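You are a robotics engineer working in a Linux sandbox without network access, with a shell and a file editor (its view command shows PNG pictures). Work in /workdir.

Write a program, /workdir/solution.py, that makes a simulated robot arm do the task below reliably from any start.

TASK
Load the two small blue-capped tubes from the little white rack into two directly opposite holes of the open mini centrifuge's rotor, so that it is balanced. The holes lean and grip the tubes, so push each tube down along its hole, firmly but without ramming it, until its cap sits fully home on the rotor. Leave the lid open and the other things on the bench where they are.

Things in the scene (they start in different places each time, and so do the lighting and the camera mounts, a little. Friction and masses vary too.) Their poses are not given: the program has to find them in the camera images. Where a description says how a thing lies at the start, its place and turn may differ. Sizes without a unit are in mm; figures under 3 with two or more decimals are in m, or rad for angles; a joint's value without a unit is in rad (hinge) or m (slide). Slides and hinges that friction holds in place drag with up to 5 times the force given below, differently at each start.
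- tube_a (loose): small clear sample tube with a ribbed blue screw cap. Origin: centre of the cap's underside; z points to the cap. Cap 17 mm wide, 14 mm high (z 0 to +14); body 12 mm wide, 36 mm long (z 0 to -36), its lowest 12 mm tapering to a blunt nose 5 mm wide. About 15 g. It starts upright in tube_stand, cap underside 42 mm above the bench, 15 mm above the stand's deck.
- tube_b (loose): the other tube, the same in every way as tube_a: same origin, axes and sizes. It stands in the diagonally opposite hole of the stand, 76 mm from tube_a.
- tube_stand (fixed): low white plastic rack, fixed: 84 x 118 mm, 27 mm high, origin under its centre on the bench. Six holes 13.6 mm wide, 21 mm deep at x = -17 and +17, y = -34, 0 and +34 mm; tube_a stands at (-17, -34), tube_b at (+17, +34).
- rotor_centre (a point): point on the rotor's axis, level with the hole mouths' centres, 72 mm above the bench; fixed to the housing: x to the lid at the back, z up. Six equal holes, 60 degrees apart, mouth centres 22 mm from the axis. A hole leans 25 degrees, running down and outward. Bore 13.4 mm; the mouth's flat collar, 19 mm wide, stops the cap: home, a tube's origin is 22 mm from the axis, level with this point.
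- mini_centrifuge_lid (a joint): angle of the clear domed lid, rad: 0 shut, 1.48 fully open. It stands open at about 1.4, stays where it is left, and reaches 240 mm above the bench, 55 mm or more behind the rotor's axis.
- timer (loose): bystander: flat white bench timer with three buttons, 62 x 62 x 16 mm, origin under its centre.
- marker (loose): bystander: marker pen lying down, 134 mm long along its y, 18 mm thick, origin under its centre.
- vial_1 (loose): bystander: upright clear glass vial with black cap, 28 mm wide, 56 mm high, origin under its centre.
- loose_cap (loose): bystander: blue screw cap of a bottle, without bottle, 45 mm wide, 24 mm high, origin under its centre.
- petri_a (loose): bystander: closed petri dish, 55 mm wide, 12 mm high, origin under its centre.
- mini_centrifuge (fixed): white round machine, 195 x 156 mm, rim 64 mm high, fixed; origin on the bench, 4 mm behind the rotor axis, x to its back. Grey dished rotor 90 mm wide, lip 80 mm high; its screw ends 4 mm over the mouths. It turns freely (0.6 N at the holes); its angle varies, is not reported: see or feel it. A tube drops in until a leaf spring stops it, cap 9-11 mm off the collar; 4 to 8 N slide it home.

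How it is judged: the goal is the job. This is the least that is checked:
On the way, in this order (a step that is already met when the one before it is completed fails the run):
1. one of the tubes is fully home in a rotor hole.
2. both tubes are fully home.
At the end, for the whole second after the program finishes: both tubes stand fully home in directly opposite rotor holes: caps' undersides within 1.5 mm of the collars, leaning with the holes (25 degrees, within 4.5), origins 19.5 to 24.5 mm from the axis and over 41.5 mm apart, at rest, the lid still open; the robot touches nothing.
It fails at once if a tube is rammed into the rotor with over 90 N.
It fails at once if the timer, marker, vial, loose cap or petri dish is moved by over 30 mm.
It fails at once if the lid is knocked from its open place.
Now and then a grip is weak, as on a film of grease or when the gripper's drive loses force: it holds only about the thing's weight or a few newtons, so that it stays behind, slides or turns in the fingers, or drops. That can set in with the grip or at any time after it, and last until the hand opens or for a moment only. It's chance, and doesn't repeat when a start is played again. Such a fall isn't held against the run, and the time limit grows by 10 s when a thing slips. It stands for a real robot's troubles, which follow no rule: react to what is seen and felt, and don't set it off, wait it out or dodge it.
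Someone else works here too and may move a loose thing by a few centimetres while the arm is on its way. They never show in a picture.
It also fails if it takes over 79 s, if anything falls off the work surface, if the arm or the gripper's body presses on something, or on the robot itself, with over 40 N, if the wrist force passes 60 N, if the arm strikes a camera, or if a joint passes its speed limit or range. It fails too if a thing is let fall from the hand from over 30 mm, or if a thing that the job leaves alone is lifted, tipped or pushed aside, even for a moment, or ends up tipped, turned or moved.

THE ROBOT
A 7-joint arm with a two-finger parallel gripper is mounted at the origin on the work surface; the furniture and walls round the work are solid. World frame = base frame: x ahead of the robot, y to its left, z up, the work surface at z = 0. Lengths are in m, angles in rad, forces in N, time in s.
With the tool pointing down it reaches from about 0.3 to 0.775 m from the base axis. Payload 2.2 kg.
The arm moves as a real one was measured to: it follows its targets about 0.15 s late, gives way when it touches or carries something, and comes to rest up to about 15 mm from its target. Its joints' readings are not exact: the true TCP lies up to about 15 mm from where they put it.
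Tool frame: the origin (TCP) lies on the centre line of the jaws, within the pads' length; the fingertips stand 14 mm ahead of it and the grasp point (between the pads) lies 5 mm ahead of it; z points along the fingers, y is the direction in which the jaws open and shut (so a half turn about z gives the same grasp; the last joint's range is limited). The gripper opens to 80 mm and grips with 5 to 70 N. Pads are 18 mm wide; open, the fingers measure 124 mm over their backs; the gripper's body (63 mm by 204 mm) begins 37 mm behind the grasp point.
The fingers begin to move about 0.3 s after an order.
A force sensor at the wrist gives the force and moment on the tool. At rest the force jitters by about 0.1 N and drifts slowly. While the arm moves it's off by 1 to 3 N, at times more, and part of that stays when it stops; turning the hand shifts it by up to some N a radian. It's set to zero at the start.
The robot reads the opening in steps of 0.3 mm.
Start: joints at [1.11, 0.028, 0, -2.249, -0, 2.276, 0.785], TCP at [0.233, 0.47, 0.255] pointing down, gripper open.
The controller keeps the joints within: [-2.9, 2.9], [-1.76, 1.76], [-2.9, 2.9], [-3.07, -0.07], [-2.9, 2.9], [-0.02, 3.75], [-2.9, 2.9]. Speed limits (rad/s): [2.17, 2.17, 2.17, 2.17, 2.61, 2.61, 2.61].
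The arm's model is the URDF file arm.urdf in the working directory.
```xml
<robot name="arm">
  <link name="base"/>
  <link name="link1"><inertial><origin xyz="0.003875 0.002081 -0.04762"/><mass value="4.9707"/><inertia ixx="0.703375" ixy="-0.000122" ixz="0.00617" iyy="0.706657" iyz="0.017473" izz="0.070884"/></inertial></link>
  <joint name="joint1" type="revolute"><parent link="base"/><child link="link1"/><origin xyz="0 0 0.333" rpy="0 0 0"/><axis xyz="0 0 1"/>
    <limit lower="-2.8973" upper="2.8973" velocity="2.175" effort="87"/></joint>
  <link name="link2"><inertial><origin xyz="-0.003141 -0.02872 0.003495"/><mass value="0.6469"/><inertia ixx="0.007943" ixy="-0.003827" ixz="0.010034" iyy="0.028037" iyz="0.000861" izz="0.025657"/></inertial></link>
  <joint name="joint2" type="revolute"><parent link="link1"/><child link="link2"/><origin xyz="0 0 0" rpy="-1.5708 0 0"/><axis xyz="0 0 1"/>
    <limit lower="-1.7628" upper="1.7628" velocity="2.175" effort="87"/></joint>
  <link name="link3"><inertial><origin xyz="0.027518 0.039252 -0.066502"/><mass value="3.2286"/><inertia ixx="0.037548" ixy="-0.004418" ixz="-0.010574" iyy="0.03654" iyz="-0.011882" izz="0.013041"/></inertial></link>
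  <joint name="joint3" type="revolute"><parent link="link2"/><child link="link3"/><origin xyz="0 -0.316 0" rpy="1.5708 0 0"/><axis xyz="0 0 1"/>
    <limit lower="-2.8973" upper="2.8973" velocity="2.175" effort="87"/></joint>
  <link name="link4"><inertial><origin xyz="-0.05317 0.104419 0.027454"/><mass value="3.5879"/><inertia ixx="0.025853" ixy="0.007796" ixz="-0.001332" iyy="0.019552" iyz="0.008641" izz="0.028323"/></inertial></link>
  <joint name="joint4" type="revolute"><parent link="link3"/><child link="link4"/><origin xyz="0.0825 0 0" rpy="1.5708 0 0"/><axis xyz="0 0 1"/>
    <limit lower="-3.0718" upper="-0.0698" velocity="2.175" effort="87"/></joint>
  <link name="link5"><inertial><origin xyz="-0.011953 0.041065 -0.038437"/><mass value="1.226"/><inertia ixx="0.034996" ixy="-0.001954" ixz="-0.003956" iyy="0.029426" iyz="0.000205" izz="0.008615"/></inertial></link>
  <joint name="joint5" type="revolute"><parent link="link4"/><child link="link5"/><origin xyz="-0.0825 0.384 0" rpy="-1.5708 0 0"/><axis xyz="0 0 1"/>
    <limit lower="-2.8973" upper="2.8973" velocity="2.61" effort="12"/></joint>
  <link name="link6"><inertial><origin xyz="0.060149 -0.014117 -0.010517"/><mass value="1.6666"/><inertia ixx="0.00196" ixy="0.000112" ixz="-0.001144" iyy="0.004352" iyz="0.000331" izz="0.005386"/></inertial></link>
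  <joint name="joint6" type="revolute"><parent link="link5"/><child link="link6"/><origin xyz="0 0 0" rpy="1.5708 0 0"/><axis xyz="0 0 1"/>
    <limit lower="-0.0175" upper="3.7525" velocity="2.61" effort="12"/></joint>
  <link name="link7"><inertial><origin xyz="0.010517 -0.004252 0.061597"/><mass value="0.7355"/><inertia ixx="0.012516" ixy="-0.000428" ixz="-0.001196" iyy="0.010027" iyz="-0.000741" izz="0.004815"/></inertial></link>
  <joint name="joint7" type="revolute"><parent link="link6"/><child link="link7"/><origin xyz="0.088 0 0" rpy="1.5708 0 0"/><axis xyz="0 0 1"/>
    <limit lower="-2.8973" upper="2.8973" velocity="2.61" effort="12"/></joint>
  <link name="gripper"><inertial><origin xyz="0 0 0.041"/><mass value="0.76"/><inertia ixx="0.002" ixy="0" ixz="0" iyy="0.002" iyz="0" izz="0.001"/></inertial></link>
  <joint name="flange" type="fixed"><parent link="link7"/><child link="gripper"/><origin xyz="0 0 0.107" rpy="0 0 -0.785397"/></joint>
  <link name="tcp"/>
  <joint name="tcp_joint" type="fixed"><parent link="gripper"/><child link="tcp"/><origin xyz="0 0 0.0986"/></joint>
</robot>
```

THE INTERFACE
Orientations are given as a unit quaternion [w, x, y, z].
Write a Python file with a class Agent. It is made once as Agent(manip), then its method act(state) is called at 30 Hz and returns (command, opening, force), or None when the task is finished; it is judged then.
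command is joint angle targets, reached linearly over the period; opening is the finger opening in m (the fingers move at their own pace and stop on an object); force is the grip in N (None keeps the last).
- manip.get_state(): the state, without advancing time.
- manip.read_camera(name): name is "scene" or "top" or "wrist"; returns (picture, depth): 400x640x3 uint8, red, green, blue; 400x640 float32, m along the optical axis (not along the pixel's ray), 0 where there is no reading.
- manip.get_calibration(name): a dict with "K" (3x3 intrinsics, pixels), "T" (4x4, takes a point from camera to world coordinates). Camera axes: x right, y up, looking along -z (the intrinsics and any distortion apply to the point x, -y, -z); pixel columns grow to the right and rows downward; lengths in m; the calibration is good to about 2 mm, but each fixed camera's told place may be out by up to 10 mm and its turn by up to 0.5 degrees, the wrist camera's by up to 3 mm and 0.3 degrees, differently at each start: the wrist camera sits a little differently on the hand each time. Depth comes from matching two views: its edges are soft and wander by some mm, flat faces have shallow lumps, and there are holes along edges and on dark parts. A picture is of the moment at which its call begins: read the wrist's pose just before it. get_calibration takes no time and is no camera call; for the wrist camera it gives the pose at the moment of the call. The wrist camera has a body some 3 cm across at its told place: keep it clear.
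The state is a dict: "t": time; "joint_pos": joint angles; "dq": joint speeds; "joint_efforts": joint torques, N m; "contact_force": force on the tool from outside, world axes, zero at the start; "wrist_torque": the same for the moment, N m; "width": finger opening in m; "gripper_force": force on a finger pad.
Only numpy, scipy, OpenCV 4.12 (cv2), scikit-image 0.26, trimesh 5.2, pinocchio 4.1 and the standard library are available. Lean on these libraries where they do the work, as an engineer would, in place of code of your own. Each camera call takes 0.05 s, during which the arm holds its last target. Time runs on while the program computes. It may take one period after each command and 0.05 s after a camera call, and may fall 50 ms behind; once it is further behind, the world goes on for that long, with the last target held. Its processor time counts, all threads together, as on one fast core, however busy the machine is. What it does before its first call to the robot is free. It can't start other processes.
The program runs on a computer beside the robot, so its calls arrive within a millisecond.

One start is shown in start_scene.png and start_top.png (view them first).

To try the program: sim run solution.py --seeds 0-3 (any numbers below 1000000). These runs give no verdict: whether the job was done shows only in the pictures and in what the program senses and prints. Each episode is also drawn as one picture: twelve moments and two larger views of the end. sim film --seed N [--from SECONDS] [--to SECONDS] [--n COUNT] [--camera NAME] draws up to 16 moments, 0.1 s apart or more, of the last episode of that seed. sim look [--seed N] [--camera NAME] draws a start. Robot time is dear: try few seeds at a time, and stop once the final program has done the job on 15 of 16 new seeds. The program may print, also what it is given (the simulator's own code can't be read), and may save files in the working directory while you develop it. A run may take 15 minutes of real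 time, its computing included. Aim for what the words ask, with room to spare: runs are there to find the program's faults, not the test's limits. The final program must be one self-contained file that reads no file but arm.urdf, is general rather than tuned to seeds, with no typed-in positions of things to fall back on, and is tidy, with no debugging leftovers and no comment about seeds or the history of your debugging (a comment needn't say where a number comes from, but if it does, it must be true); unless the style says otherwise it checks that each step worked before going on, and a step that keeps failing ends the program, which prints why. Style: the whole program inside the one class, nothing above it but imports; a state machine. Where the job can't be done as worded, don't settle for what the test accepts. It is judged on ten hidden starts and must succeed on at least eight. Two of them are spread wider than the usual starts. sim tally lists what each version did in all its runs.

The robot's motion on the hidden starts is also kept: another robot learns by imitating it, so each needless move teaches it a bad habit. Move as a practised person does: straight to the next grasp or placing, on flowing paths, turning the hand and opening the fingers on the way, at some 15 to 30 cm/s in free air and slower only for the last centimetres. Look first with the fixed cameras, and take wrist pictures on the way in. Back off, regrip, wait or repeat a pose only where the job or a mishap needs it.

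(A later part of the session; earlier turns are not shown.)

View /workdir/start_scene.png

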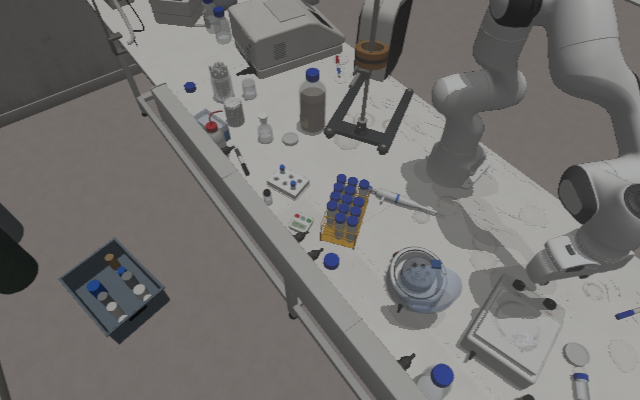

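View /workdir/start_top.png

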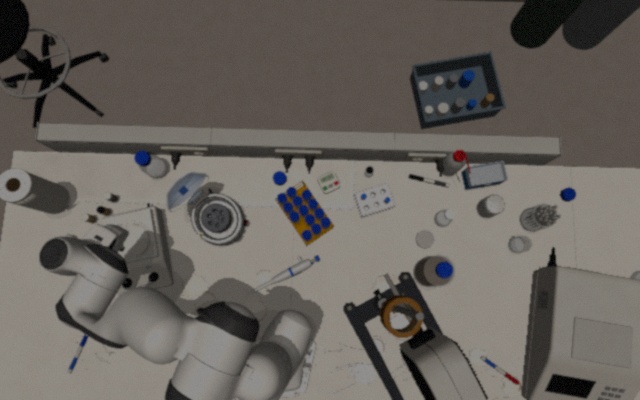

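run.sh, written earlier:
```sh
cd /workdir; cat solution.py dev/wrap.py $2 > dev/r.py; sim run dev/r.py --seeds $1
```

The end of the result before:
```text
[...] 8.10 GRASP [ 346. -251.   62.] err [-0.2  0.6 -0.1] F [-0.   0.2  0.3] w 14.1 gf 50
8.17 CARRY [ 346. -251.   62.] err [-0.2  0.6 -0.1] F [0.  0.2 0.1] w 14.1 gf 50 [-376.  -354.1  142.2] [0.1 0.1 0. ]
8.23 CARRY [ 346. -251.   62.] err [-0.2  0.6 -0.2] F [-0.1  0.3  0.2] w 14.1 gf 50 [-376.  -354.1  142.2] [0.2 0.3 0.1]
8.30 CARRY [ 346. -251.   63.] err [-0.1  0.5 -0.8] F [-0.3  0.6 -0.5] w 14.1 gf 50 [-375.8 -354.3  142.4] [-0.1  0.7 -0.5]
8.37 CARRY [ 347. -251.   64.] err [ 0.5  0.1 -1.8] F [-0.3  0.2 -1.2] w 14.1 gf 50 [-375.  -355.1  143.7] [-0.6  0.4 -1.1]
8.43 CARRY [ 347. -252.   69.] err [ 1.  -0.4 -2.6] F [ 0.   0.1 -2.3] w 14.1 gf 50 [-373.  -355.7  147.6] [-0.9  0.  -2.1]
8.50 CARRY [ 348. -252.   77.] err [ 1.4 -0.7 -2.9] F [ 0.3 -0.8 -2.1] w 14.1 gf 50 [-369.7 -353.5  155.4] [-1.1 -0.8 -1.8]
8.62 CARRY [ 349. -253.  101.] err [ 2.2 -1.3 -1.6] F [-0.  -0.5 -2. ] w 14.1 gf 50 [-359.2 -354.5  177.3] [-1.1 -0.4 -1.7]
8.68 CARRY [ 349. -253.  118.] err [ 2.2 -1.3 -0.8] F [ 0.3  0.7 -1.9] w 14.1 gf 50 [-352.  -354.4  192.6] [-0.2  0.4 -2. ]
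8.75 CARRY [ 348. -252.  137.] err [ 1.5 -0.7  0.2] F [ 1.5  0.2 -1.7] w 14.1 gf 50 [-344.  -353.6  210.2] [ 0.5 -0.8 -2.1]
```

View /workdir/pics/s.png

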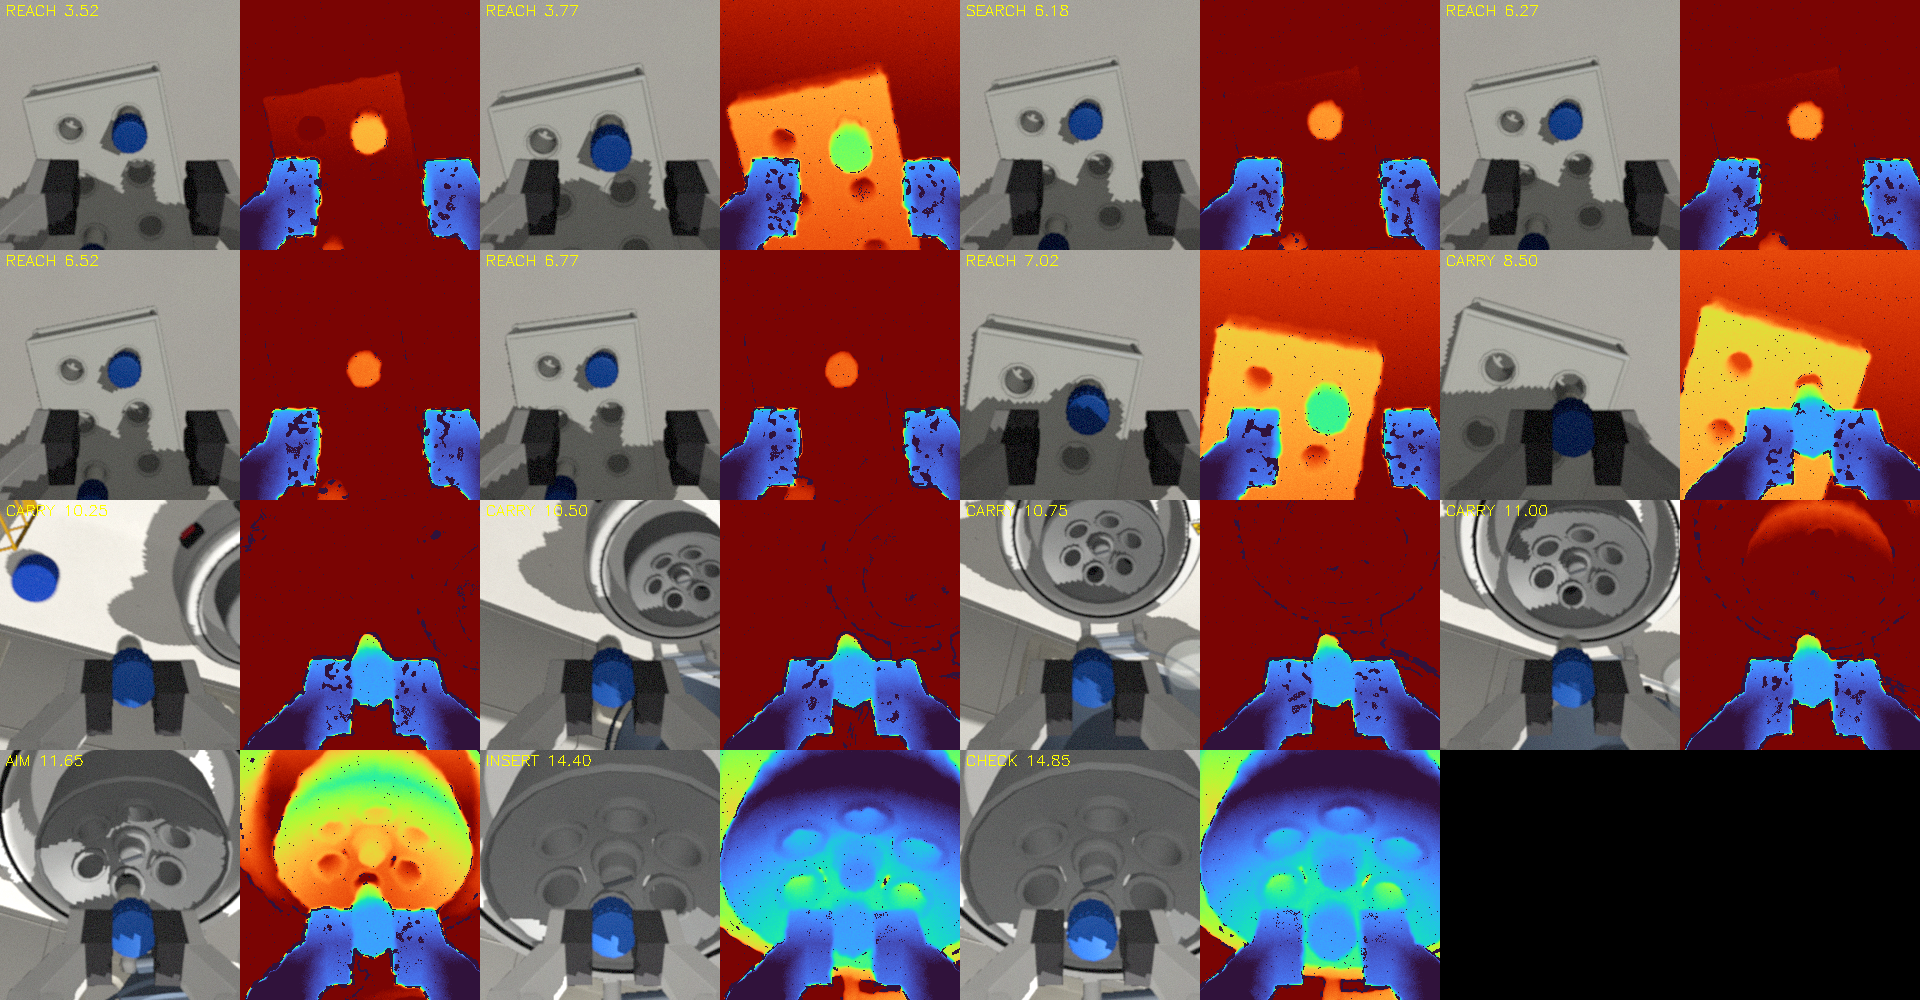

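```bash
cd /workdir; PYTHONPATH=dev python - <<'E'
from ed import *
edit('[0.018, self.CREEP]','[self.CREEP, 0.018]','0.03 < gone < 0.09','0.06 < gone < 0.11',
'13.0, 8.0, 0.001','12.0, 8.0, 0.0011','gap > 1.3 * self.HOME_GAP','gap > self.HOME_GAP',
'''        match = np.nansum(np.exp(-(from_body / 0.002) ** 2) * (from_cap > 0.002), axis=1)
        if match.max() < 3:
''','''        on_body = np.exp(-(from_body / 0.002) ** 2) * (from_cap > 0.002)
        seen_through = np.sum((seen - spines) * self.unit(cap.centre - view.camera.translation), axis=2) > 0.003
        match = np.nansum(on_body - seen_through, axis=1)
        if match.max() < 2:
''',
'''            effort = sum(np.sum((q - other) ** 2) for other in (self.target, onward, easy, easy))
''','''            effort = np.sum((q - [self.target, onward, easy]) ** 2, axis=1) @ [haste, 1, 2]
''','''        options = []
        for last_joint''','''        haste = np.linalg.norm(span) / np.linalg.norm(self.pose(self.target).translation - origin)
        options = []
        for last_joint''',
'''        if leave and arrive and not far:
            leave, arrive = leave[:1], arrive[-1:]
''','''        if leave and arrive and not far:
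            leave, arrive = leave[:1] if a[2] < b[2] + 0.02 else [], arrive[-1:]
''')
E
cat > dev/off3.py <<'E'
import sys;sys.path.insert(0,'.')
from c import *
from off import M,Agent
import pinocchio as pin
for f in sorted(glob.glob('data/run_*.pkl')):
    r=pickle.load(open(f,'rb'));a=Agent(None);a.mount=pin.SE3(r['mount']);a.intrinsics=r['pics'][0]['c']['K'];a.rays=a.pixel_rays(a.intrinsics);tt=a.trace_tube;o=[]
    def spy(v,c,ax):
        p=tt(v,c,ax);T=v.camera*a.mount.inverse();x=p and p[1]@T.rotation;o.append('None' if p is None else '%.0f/%.0f'%(np.degrees(np.arctan2(-x[0],-x[2])),np.degrees(x[1])));return p
    a.trace_tube=spy
    for p in r['pics']:
        if p['name'] in('CARRY','AIM'):
            a.sensed=p['st'];a.held=p['held'];a.joint_offset=p['joint_offset'];a.find_held(a.make_view(p['i'],p['z'],a.pose(p['st']['joint_pos'])*a.mount,a.intrinsics,a.rays))
            if p['name']=='AIM':o[-1]+='*'
    print(f,*o)
E
python dev/off3.py
cat > dev/f_askew.py <<'E'
_B=Agent
class Agent(_B):
    def reach(s):
        s.GRIP_SLANTS=np.radians([8,3]);r=yield from super().reach();del s.GRIP_SLANTS;return r
    def plan_loading(s,a):
        o=s.__dict__.pop('GRIP_SLANTS',None);r=super().plan_loading(a)
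        if o is not None:s.GRIP_SLANTS=o
        return r
E
cat > dev/f_lay.py <<'E'
_B=Agent
class Agent(_B):
    _n=0;_which=(1,)
    def carry(s):
        s._n+=1
        if s._n not in s._which: return (yield from super().carry())
        r=np.random.default_rng();v=s.look_from('top');P=s._top;P=P[P[:,2]>.011]
        while 1:
            p=np.r_[r.uniform(.3,.5),r.uniform(-.22,.1),.036]
            if np.sum(np.hypot(*(P-p)[:,:2].T)<.045)<4:
                ax=np.cos(.3)*s.UP+np.sin(.3)*s.heading(r.uniform(0,6.3));q=s.align(s.plan_at_rack(s.held,p),s.held,(p,ax))
                if s.hand_room(s.pose(q),s.obstacles)>.02:break
        yield from s.travel(q,s.way_up(),s.way_up()[::-1]);yield from s.let_go();yield from s.hold(.4,lambda:False);yield from s.travel(s.shift(s.target,np.r_[p[:2],.215]),s.way_up())
        print('(laid down at',p,')');return 'SEARCH'
    def note_bystanders(s,v): s._top=v.points[v.depth>0];super().note_bystanders(v)
E
bash dev/run.sh 7-8 dev/f_askew.py; bash dev/run.sh 9-10 dev/f_lay.py
```

```text
data/run_1632612.pkl -15/-0 -15/-0 -15/0 -15/-1 -16/-1 -16/-1* 26/0 26/0 26/0 26/-0 26/1 27/1*
data/run_1692725.pkl -14/-0 -14/-1 -15/1 -15/1 -15/1 -15/-0* 26/0 26/0 26/1 26/0 26/1 27/0*
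data/run_1743535.pkl -18/0 -19/0 -19/1 -20/2 -20/1 -20/1* 26/0 26/-1 26/0 26/-0 26/-0 26/0*
data/run_1845751.pkl -13/1 -13/2 -13/2 -13/2 -12/1 -13/1 25/0 25/0 25/1 26/2 25/1 25/0
data/run_1875854.pkl -15/-2 -14/-1 -15/-0 -14/-0 -14/1 -16/1* 27/1 26/-0 26/1 26/1 26/1 27/1*
data/run_1891384.pkl -14/-0 -14/-1 -13/-1 -14/0 -14/-0 -14/1 25/0 25/0 24/0 25/-0 25/-0 25/0
data/run_1897459.pkl -13/-0 -13/1 -13/0 -13/0 -13/-0 24/0 24/1 24/1 25/1 24/1 24/1
seed 7: ran (25.38 s, 0.1 s of it while the program computed)
  peaks (forces smoothed over 0.04 s; joint_speed as a share of its limit): {'wrist_N': 23.12, 'joint_speed': 0.54}
  printed:
    REACH@0.1 GRASP@4.0 CARRY@4.7 AIM@8.2 INSERT@8.2 [askew 23 gf 50] Recovering: the tube caught on the hole's mouth.
    AIM@10.1 INSERT@10.5 [askew 18 gf 50] [gap 0.3] RELEASE@12.2 CHECK@12.6 [gap 0.1] REACH@12.7 GRASP@16.5 CARRY@17.1 AIM@20.8 INSERT@20.8 [askew 24 gf 50] [gap 0.1] RELEASE@22.6 CHECK@23.1 [gap 0.5] WITHDRAW@23.2 [gap 0.1] [gap 0.4] Both tubes are home in opposite holes.
    key 1848894 t 23.9833
seed 8: ran (23.61 s, 0.16 s of it while the program computed)
  peaks (forces smoothed over 0.04 s; joint_speed as a share of its limit): {'wrist_N': 18.41, 'joint_speed': 0.63}
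  printed:
    REACH@0.1 GRASP@4.2 CARRY@4.9 AIM@9.1 INSERT@9.1 [askew 23 gf 29] [gap 0.2] RELEASE@11.1 CHECK@11.5 [gap 0.1] REACH@11.6 GRASP@15.1 CARRY@15.7 AIM@19.0 INSERT@19.0 [askew 24 gf 30] [gap -0.2] RELEASE@20.9 CHECK@21.4 [gap 0.3] WITHDRAW@21.5 [gap -0.0] [gap 0.5] Both tubes are home in opposite holes.
    key 1620445 t 22.2583
seed 7 drawn, picture: /workdir/pics/film_22_7.png
seed 8 drawn, picture: /workdir/pics/film_22_8.png
2 run
seed 9: ran (23.64 s, 0.39 s of it while the program computed)
  peaks (forces smoothed over 0.04 s; joint_speed as a share of its limit): {'wrist_N': 11.61, 'joint_speed': 0.56}
  printed:
    REACH@0.1 GRASP@4.8 CARRY@5.4 (laid down at [ 0.4581 -0.1922  0.036 ] )
    SEARCH@10.4 REACH@10.4 GRASP@12.7 Recovering: the fingers got no hold on the tube.
    SEARCH@13.5 REACH@14.2 GRASP@15.3 Recovering: the fingers got no hold on the tube.
    SEARCH@16.1 REACH@16.8 Recovering: the tube is not in its place.
    SEARCH@17.8 REACH@17.8 GRASP@18.8 Recovering: the fingers got no hold on the tube.
    SEARCH@19.7 REACH@20.4 GRASP@21.4 Giving up: the fingers got no hold on the tube.
    key 1633949 t 22.275
seed 10: ran (21.18 s, 0.28 s of it while the program computed)
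  peaks (forces smoothed over 0.04 s; joint_speed as a share of its limit): {'wrist_N': 22.84, 'joint_speed': 0.67}
  printed:
    REACH@0.1 GRASP@4.3 CARRY@4.9 (laid down at [ 0.3145 -0.19    0.036 ] )
    SEARCH@8.8 REACH@8.8 GRASP@11.0 CARRY@11.6 AIM@15.1 INSERT@15.1 [askew 0 gf 50] [gap -0.3] RELEASE@16.5 CHECK@16.9 [gap 0.3] SEARCH@17.0 [gap None] FETCH@17.5 Giving up: the fallen tube lies where the hand cannot get at it.
    key 1761762 t 19.8333
seed 9 drawn, picture: /workdir/pics/film_24_9.png
seed 10 drawn, picture: /workdir/pics/film_24_10.png
2 run
```

```bash
cd /workdir; python dev/tr.py 1848894 8.2 12.3 2|cut -d' ' -f1,2,6-; python dev/tr.py 1848894 20.8 22.6 3 |cut -d' ' -f1,2,6-; cut -c1-200 data/run_1633949.txt | sed -n '10,60p'; python dev/tr.py 1633949 12.6 13.7 2; tail -8 data/run_1761762.txt; python dev/show.py 1633949 12 21; cp pics/s.png pics/s1.png;  python dev/show.py 1761762 16.9 21 f
```

View /workdir/pics/s1.png

View /workdir/pics/s.png

```text
8.23 INSERT err [-0.6 -0.2 -0.2] F [-0.6 -0.7 -0.5] w 14.1 gf 50 [16.1  0.4 39.6] [-1.   0.1 -0.1]
8.30 INSERT err [-0.5 -0.1  0.3] F [-0.8 -0.6 -0.2] w 14.1 gf 50 [16.4  0.3 39.6] [-0.9  0.4  0.2]
8.37 INSERT err [-0.3 -0.5  1.2] F [-0.5 -0.5 -0.3] w 14.1 gf 50 [15.9 -0.2 38.9] [-0.8  0.1  0.1]
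8.43 INSERT err [ 0.1 -1.1  1. ] F [-1.2 -0.1 -0.1] w 14.1 gf 50 [14.2 -0.9 35.9] [-0.8  0.9  0.2]
8.50 INSERT err [ 0.2 -1.6  0.1] F [-1.1 -0.5 -0.3] w 14.1 gf 50 [12.5 -1.3 32. ] [-1.   0.7  0.2]
8.57 INSERT err [ 0.4 -1.3 -0.6] F [-0.7 -0.1 -0.3] w 14.1 gf 50 [11.6 -1.3 28.1] [-0.5  0.6 -0. ]
8.63 INSERT err [ 1.2  0.2 -1.2] F [-1.  -1.4 -1.7] w 14.1 gf 50 [ 9.6 -1.  25.6] [-2.3  0.1 -0.8]
8.70 INSERT err [ 1.5  1.  -0.5] F [-0.2  0.4  0.2] w 14.1 gf 50 [ 8.5 -0.8 25.3] [0.3 0.4 0.1]
8.77 INSERT err [1.8 2.  0.3] F [0.1 0.2 1.1] w 14.1 gf 50 [ 7.6 -0.4 25. ] [0.7 0.1 0.9]
8.83 INSERT err [2.1 2.8 1.2] F [0.4 1.7 1.6] w 14.1 gf 50 [ 6.7 -0.2 24.7] [2.2 0.6 0.8]
8.90 INSERT err [2.5 3.3 2.2] F [0.6 2.3 2.7] w 14.1 gf 50 [ 5.7 -0.3 24.5] [3.2 0.8 1.5]
8.97 INSERT err [2.9 3.7 3.2] F [1.  3.5 3.7] w 14.1 gf 50 [ 4.8 -0.4 24.3] [4.8 1.1 1.8]
9.03 INSERT err [3.4 4.1 4.4] F [1.3 4.  4.8] w 14.1 gf 50 [ 3.9 -0.7 24. ] [5.7 1.1 2.6]
9.10 INSERT err [3.6 3.6 5.6] F [0.7 2.8 5.7] w 14.1 gf 50 [ 3.3 -1.1 23.3] [4.9 1.  4. ]
9.17 INSERT err [4.1 3.5 5.7] F [1.8 2.8 8.6] w 14.1 gf 50 [ 3.5 -1.7 20. ] [ 6.6 -0.   6.4]
9.23 INSERT err [5.7 3.6 7.9] F [0.9 1.7 6.7] w 14.1 gf 50 [ 5.3 -3.  18.2] [4.6 0.2 5.3]
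9.30 INSERT err [6.1 2.4 9.9] F [-1.7 -0.4 19.6] w 14.1 gf 50 [ 5.4 -4.1 17.8] [ 7.2  1.2 18.3]
9.42 INSERT err [ 5.6  1.4 12. ] F [-2.  -0.8 23.1] w 14.1 gf 50 [ 5.9 -3.8 18. ] [ 8.1  1.2 21.7]
9.48 INSERT err [ 5.6  1.6 12. ] F [-1.5 -1.  22.8] w 14.1 gf 50 [ 6.  -3.7 17.9] [ 8.2  0.7 21.4]
9.55 INSERT err [ 5.8  1.8 11.5] F [-1.1 -0.1 20.6] w 14.1 gf 50 [ 6.1 -3.7 18. ] [ 8.1  0.9 19. ]
9.62 INSERT err [5.1 1.6 9. ] F [2.6 2.7 9.4] w 14.1 gf 50 [ 4.5 -3.3 18.5] [ 7.3 -0.7  6.9]
9.68 INSERT err [3.8 1.5 4.1] F [ 5.1  5.3 -0.5] w 14.1 gf 50 [ 1.8 -2.2 19.9] [ 6.3 -1.4 -3.5]
9.75 INSERT err [ 2.7  2.3 -0.6] F [ 3.8  4.1 -1.5] w 14.1 gf 50 [ 1.  -0.7 23.8] [ 4.3 -0.9 -3.7]
9.82 INSERT err [ 1.6  2.6 -3.1] F [ 1.2  1.3 -0. ] w 14.1 gf 50 [ 2.7  0.3 30.2] [ 1.6 -0.3 -0.8]
9.88 INSERT err [-0.2  0.4 -3.7] F [-0.9 -1.2  0.5] w 14.1 gf 50 [ 5.4  0.6 36. ] [-1.1  0.1  1.1]
9.95 INSERT err [-1.  -1.6 -3.4] F [-0.1 -0.6  0.6] w 14.1 gf 50 [ 9.   0.  38.2] [-0.2 -0.2  0.7]
10.02 INSERT err [-1.2 -2.9 -3. ] F [0.1 0.4 0.5] w 14.1 gf 50 [11.2 -0.6 38.6] [0.6 0.2 0.2]
10.08 AIM err [-2.1 -3.3 -3.1] F [-0.6 -0.4 -0.7] w 14.1 gf 50 [11.5  1.1 38.1] [-0.9  0.2 -0.4]
10.20 AIM err [-2.6 -2.3 -2.6] F [-1.1 -0.4 -0.7] w 14.1 gf 50 [12.3  2.2 38.3] [-1.2  0.6 -0.2]
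10.27 AIM err [-2.4 -1.6 -2.4] F [-0.8  0.  -0.5] w 14.1 gf 50 [12.9  2.4 38.4] [-0.7  0.7 -0.2]
10.33 AIM err [-1.5 -1.3 -2. ] F [-0.5 -0.2 -0.9] w 14.1 gf 50 [12.6  2.  38.8] [-0.7  0.3 -0.6]
10.40 AIM err [-0.6 -2.3 -1.7] F [-1.4 -1.8  0.3] w 14.1 gf 50 [11.1  0.5 39.9] [-1.9 -0.   1.2]
10.47 INSERT err [-1.1 -2.2 -1.5] F [-1.7 -0.1 -0.6] w 14.1 gf 50 [10.2  0.8 40.6] [-1.3  1.3 -0.1]
10.58 INSERT err [-1.  -1.7 -1. ] F [-0.9 -0.2 -0.2] w 14.1 gf 50 [10.7  1.  40.7] [-0.7  0.6  0.1]
10.65 INSERT err [-1.1 -1.7 -0.3] F [-0.9 -0.   0.9] w 14.1 gf 50 [10.7  1.1 40.6] [-0.1  0.7  1.1]
10.72 INSERT err [-1.3 -1.6  0.6] F [-1.7 -0.   0.7] w 14.1 gf 50 [10.2  1.2 38.8] [-0.7  1.3  1.1]
10.78 INSERT err [-1.5 -1.5  0.4] F [-1.3 -0.6 -0. ] w 14.1 gf 50 [ 9.1  1.3 35.5] [-1.2  0.6  0.5]
10.85 INSERT err [-1.6 -1.4  0.1] F [-1.4 -0.1  0.3] w 14.1 gf 50 [ 8.3  1.4 31.9] [-0.7  1.1  0.7]
10.92 INSERT err [-0.9 -0.4 -0. ] F [ 0.5  1.8 -0. ] w 14.1 gf 50 [ 7.5  1.3 28.5] [ 1.5  0.8 -0.7]
10.98 INSERT err [-0.7 -0.3 -0.4] F [-0.1  0.7  0.2] w 14.1 gf 50 [ 5.3  1.  26.9] [ 0.5  0.5 -0. ]
11.05 INSERT err [0.4 0.6 0.8] F [-0.1  1.4  1. ] w 14.1 gf 50 [ 5.   0.5 26.4] [1.4 0.9 0.5]
11.12 INSERT err [1.2 1.4 1.8] F [-0.2  1.9  1.5] w 14.1 gf 50 [ 4.5  0.1 25.8] [1.8 1.3 0.7]
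11.18 INSERT err [1.8 2.  2.6] F [0.1 2.1 2.8] w 14.1 gf 50 [ 3.7 -0.2 25. ] [2.7 1.2 1.8]
11.25 INSERT err [2.3 2.7 3.3] F [0.3 2.4 3.9] w 14.1 gf 50 [ 3.  -0.4 23.9] [3.6 1.2 2.6]
11.32 INSERT err [2.7 3.1 3.8] F [1.4 2.  4.1] w 14.1 gf 50 [ 2.5 -0.6 22.8] [4.  0.2 2.7]
11.38 INSERT err [2.7 2.9 4.6] F [0.7 2.2 5.2] w 14.1 gf 50 [ 2.6 -0.8 20.4] [4.1 0.8 3.8]
11.45 INSERT err [3.8 2.9 6.3] F [1.5 1.2 5. ] w 14.1 gf 50 [ 4.1 -1.6 18.3] [ 3.8 -0.4  3.7]
11.52 INSERT err [3.1 1.5 6.5] F [1.8 2.6 3.6] w 14.1 gf 50 [ 2.7 -2.  16.2] [4.4 0.1 1.9]
11.58 INSERT err [2.4 0.9 5.3] F [3.1 2.6 4.8] w 14.1 gf 50 [ 1.3 -1.8 13.6] [ 5.6 -0.9  2.7]
11.65 INSERT err [2.5 1.  4.1] F [3.1 3.3 5.1] w 14.1 gf 50 [ 1.  -1.8 11.1] [ 6.3 -0.4  2.7]
11.72 INSERT err [3.  1.4 3. ] F [0.9 0.8 7. ] w 14.1 gf 50 [ 1.  -1.9  8.7] [ 4.1 -0.2  5.9]
11.78 INSERT 99.] err [3.  1.2 2.1] F [1.3 0.7 5.5] w 14.1 gf 50 [ 0.4 -2.   6.8] [ 3.5 -0.6  4.4]
11.85 INSERT 97.] err [2.7 1.  1.7] F [2.  1.5 5.8] w 14.1 gf 50 [-0.1 -1.9  5.4] [ 4.6 -0.6  4.2]
11.92 INSERT 96.] err [2.1 1.1 1.4] F [2.4 1.8 6.5] w 14.1 gf 50 [-0.5 -1.3  4. ] [ 5.4 -0.8  4.6]
11.98 INSERT 95.] err [1.5 1.3 1.2] F [2.1 1.9 6.4] w 14.1 gf 50 [-0.7 -0.7  2.7] [ 5.2 -0.5  4.6]
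12.05 INSERT 93.] err [1.  1.5 0.8] F [1.2 2.  6.8] w 14.1 gf 50 [-1.  -0.2  1.3] [5.  0.2 5.1]
12.12 INSERT 92.] err [1.  1.2 1.2] F [-3.7 -2.9 16.1] w 14.1 gf 50 [-1.1 -0.4  0.5] [ 2.7  1.2 16.5]
12.23 RELEASE 93.] err [1.  0.7 1.8] F [-1.7 -1.1 12.4] w 14.1 gf 50
12.30 RELEASE 93.] err [1.  0.7 1.8] F [-1.4 -1.2 11.7] w 14.1 gf 50
20.80 INSERT err [-1.  -0.4 -0.3] F [-0.4 -0.1 -0.2] w 14.1 gf 50 [18.3  1.4 38.7] [ 0.3 -0.3 -0.3]
20.95 INSERT err [-0.2 -0.3  0.4] F [-0.7 -0.3  0.3] w 14.1 gf 50 [17.8  2.  39. ] [ 0.7 -0.3 -0.1]
21.05 INSERT err [-0.1 -0.3  1.4] F [-0.6 -0.9  0.6] w 14.1 gf 50 [16.7  1.9 37. ] [1.2 0.1 0.1]
21.15 INSERT err [ 0.  -0.2  0.2] F [-0.2 -0.7 -0.4] w 14.1 gf 50 [14.2  1.8 31.3] [ 0.5  0.3 -0.6]
21.25 INSERT err [-0.5 -0.9 -0.9] F [-1.7 -2.6  0.1] w 14.1 gf 50 [11.7  1.5 25.9] [ 2.8  0.4 -1.2]
21.35 INSERT err [-0.9 -0.3 -2.6] F [-2.1 -1.5  1.1] w 14.1 gf 50 [ 7.2  0.4 23.8] [ 2.7 -0.7 -0. ]
21.45 INSERT err [-0.8 -0.7 -0.8] F [-3.7 -2.9  3.1] w 14.1 gf 50 [ 4.9  0.3 24.4] [ 5.5 -0.9  0.9]
21.55 INSERT err [-1.5 -2.   1.3] F [-4.1 -3.8  4.2] w 14.1 gf 50 [ 4.   0.3 24.6] [ 6.8 -0.6  1.4]
21.65 INSERT err [-2.  -3.   3.2] F [-4.3 -4.8  5.5] w 14.1 gf 50 [ 2.9  0.3 24.5] [ 8.2 -0.1  2.2]
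21.75 INSERT err [-2.  -3.4  4.1] F [-4.2 -5.3  7.2] w 14.1 gf 50 [ 1.4  0.2 23.7] [9.2 0.3 3.7]
21.85 INSERT err [-1.5 -2.9  5.1] F [-3.2 -4.6  7.7] w 14.1 gf 50 [ 1.1  0.3 20.2] [8.3 0.6 4.6]
21.95 INSERT err [-0.6 -1.5  4.4] F [-5.  -4.3  4. ] w 14.4 gf 50 [-0.7  0.  15.5] [ 7.6 -1.   0.8]
22.05 INSERT 99.] err [-1.6 -1.5  0.2] F [-4.8 -6.2  6.6] w 14.4 gf 50 [-1.8 -0.8  8.7] [9.9 0.4 2.7]
22.15 INSERT 95.] err [-2.  -1.4 -2.4] F [-4.8 -4.7  4. ] w 14.4 gf 50 [-2.7 -1.2  4.5] [ 7.7 -0.5  0.8]
22.25 INSERT 92.] err [-2.3 -1.3 -3.6] F [-5.1 -4.1  9.4] w 14.4 gf 50 [-3.1 -1.5  1.6] [ 9.8 -1.2  5.8]
22.35 INSERT 92.] err [-1.7 -0.7 -2.1] F [-4.6 -3.4  8.2] w 14.4 gf 50 [-3.3 -1.4  1.5] [ 8.5 -1.2  5.1]
22.45 INSERT 92.] err [-1.2 -0.2 -0.7] F [-3.1 -1.9  9.4] w 14.4 gf 50 [-3.3 -1.3  1.3] [ 7.1 -1.1  7.1]
22.55 INSERT 92.] err [-0.8  0.2  0.5] F [-2.1 -0.2 13.2] w 14.4 gf 50 [-3.4 -1.2  0.9] [ 6.9 -1.5 11.3]
4.75 GRASP w 38.0 gf 0 [-0.82  0.62  0.22 -2.01  0.19  2.81 -0.27]
5.42 CARRY w 14.1 gf 50 [-0.82  0.62  0.22 -2.01  0.19  2.81 -0.27]
5.42    plan_at_rack 108ms [-0.4283  0.203   0.6193 -2.7652  0.4142  2.8405 -1.5215]
5.42    plan_at_rack 184ms [ 0.8697  0.2936 -0.5865 -2.8624 -0.0523  3.3431  1.4694]
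5.42    plan_at_rack 52ms [-0.7352  0.4236  0.2802 -2.3211  0.2613  2.6486 -1.3626]
10.39 SEARCH w 38.0 gf 0 [-0.74  0.21  0.25 -2.08  0.23  1.92 -1.3 ]
10.39    find_racked 0ms []
10.39 REACH w 38.0 gf 0 [-0.74  0.21  0.25 -2.08  0.23  1.92 -1.3 ]
10.39    plan_at_rack 128ms [-0.8997  0.6661  0.198  -1.9185  0.1728  2.7633 -0.2317]
11.51    find_racked 0ms []
11.76    find_racked 0ms []
12.01    find_racked 0ms []
12.26    find_racked 0ms [array([ 0.4982, -0.4195,  0.042 ])]
12.71 GRASP w 38.0 gf 0 [-0.9   0.64  0.19 -1.94  0.18  2.76 -0.24]
13.54 SEARCH w 0.3 gf 5 [-0.9   0.64  0.19 -1.94  0.18  2.77 -0.24]
14.24    find_racked 0ms [array([ 0.4989, -0.4125,  0.042 ])]
14.24 REACH w 35.3 gf 0 [-0.9   0.64  0.19 -1.95  0.18  2.77 -0.24]
14.24    plan_at_rack 56ms [-0.909   0.6491  0.2032 -1.9524  0.1773  2.7795 -0.2377]
14.32    find_racked 0ms [array([ 0.4987, -0.4125,  0.042 ])]
14.57    find_racked 0ms [array([ 0.4987, -0.4124,  0.042 ])]
14.82    find_racked 0ms [array([ 0.4993, -0.4117,  0.042 ])]
15.28 GRASP w 38.0 gf 0 [-0.91  0.63  0.2  -1.96  0.18  2.77 -0.24]
16.11 SEARCH w 0.3 gf 5 [-0.91  0.63  0.2  -1.96  0.18  2.79 -0.24]
16.81    find_racked 0ms [array([ 0.5006, -0.4232,  0.042 ])]
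16.81 REACH w 35.3 gf 1 [-0.91  0.63  0.2  -1.96  0.18  2.78 -0.24]
16.81    plan_at_rack 60ms [-0.913   0.666   0.1968 -1.9188  0.1723  2.7633 -0.2317]
16.89    find_racked 0ms []
17.14    find_racked 0ms []
17.39    find_racked 0ms []
17.81 SEARCH w 38.0 gf 0 [-0.91  0.63  0.19 -1.94  0.18  2.74 -0.23]
17.81    find_racked 0ms [array([ 0.5005, -0.426 ,  0.042 ])]
17.81 REACH w 38.0 gf 0 [-0.91  0.63  0.19 -1.94  0.18  2.74 -0.23]
17.81    plan_at_rack 52ms [-0.915   0.6694  0.1955 -1.912   0.1714  2.7599 -0.2305]
17.89    find_racked 0ms [array([ 0.5005, -0.426 ,  0.042 ])]
18.14    find_racked 0ms [array([ 0.5005, -0.4261,  0.042 ])]
18.39    find_racked 0ms [array([ 0.5006, -0.4256,  0.042 ])]
18.84 GRASP w 38.0 gf 0 [-0.91  0.63  0.19 -1.94  0.18  2.74 -0.23]
19.68 SEARCH w 0.3 gf 0 [-0.91  0.63  0.19 -1.94  0.18  2.75 -0.23]
20.38    find_racked 0ms [array([ 0.5007, -0.4259,  0.042 ])]
20.38 REACH w 35.3 gf 0 [-0.91  0.63  0.19 -1.94  0.18  2.75 -0.23]
20.38    plan_at_rack 60ms [-0.9147  0.6696  0.1954 -1.9119  0.1713  2.7598 -0.2305]
20.46    find_racked 0ms [array([ 0.5007, -0.4259,  0.042 ])]
20.71    find_racked 0ms [array([ 0.5006, -0.426 ,  0.042 ])]
20.96    find_racked 0ms [array([ 0.5006, -0.4257,  0.042 ])]
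21.44 GRASP w 38.0 gf 0 [-0.91  0.63  0.19 -1.94  0.17  2.74 -0.23]
12.64 REACH [ 499. -414.   70.] err [2.3 5.1 5.5] F [-0.3 -0.3 -0.1] w 38.0 gf 0
12.71 GRASP [ 499. -415.   69.] err [2.3 4.9 6.6] F [-0.2 -0.6 -0.1] w 38.0 gf 0
12.78 GRASP [ 498. -415.   69.] err [2.  4.5 6.5] F [-0.2 -0.9 -0.4] w 38.0 gf 0
12.84 GRASP [ 497. -416.   69.] err [1.4 4.1 6.1] F [-0.3 -0.5 -0.1] w 38.0 gf 0
12.91 GRASP [ 497. -416.   68.] err [0.8 3.6 5.6] F [-0.6 -0.7  0.1] w 38.0 gf 0
12.97 GRASP [ 497. -416.   68.] err [0.5 3.4 5.4] F [-0.5 -0.6 -0. ] w 38.0 gf 0
13.04 GRASP [ 497. -416.   68.] err [0.5 3.4 5.4] F [-0.5 -0.6 -0. ] w 37.0 gf 0
13.11 GRASP [ 497. -416.   68.] err [0.5 3.4 5.4] F [-0.4 -0.6  0.1] w 31.9 gf 0
13.18 GRASP [ 497. -416.   68.] err [0.5 3.4 5.4] F [-0.5 -0.8  0. ] w 25.5 gf 0
13.24 GRASP [ 497. -416.   68.] err [0.4 3.4 5.3] F [-0.5 -0.9  0.1] w 18.8 gf 0
13.31 GRASP [ 496. -416.   68.] err [0.3 3.4 5.2] F [-0.5 -1.1 -0. ] w 12.8 gf 50
13.38 GRASP [ 497. -417.   68.] err [0.7 3.2 5.6] F [-3.2  2.7 12.2] w 6.0 gf 9
13.44 GRASP [ 498. -417.   69.] err [1.4 2.4 6.4] F [-1.6  2.   9.9] w 1.7 gf 5
13.51 GRASP [ 498. -418.   69.] err [1.7 2.  6.8] F [-1.   0.8  9. ] w 0.3 gf 5
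13.57 SEARCH [ 498. -418.   69.] err [1.7 2.  6.8] F [-1.   0.8  8.7] w 0.3 gf 5
13.64 SEARCH [ 498. -418.   69.] err [1.7 2.  6.8] F [-1.   0.8  8.7] w 0.3 gf 5
16.95   gap 0.00029994627663235433
17.03 SEARCH w 22.5 gf 4 [ 0.39  0.25 -0.02 -2.58 -0.04  3.02 -2.41]
17.50    find_rotor 12ms None 7 [0.4262 0.1675 0.072 ] 23.4
17.50   gap None
17.50    find_racked 0ms []
17.50 FETCH w 34.9 gf 10 [ 0.39  0.25 -0.03 -2.58 -0.03  3.02 -2.41]
19.83    find_lying 36ms (array([ 0.3245, -0.1518,  0.0075]), array([-0.5   ,  0.8584,  0.1144]))
19.83    plan_on_bench 48ms None
```

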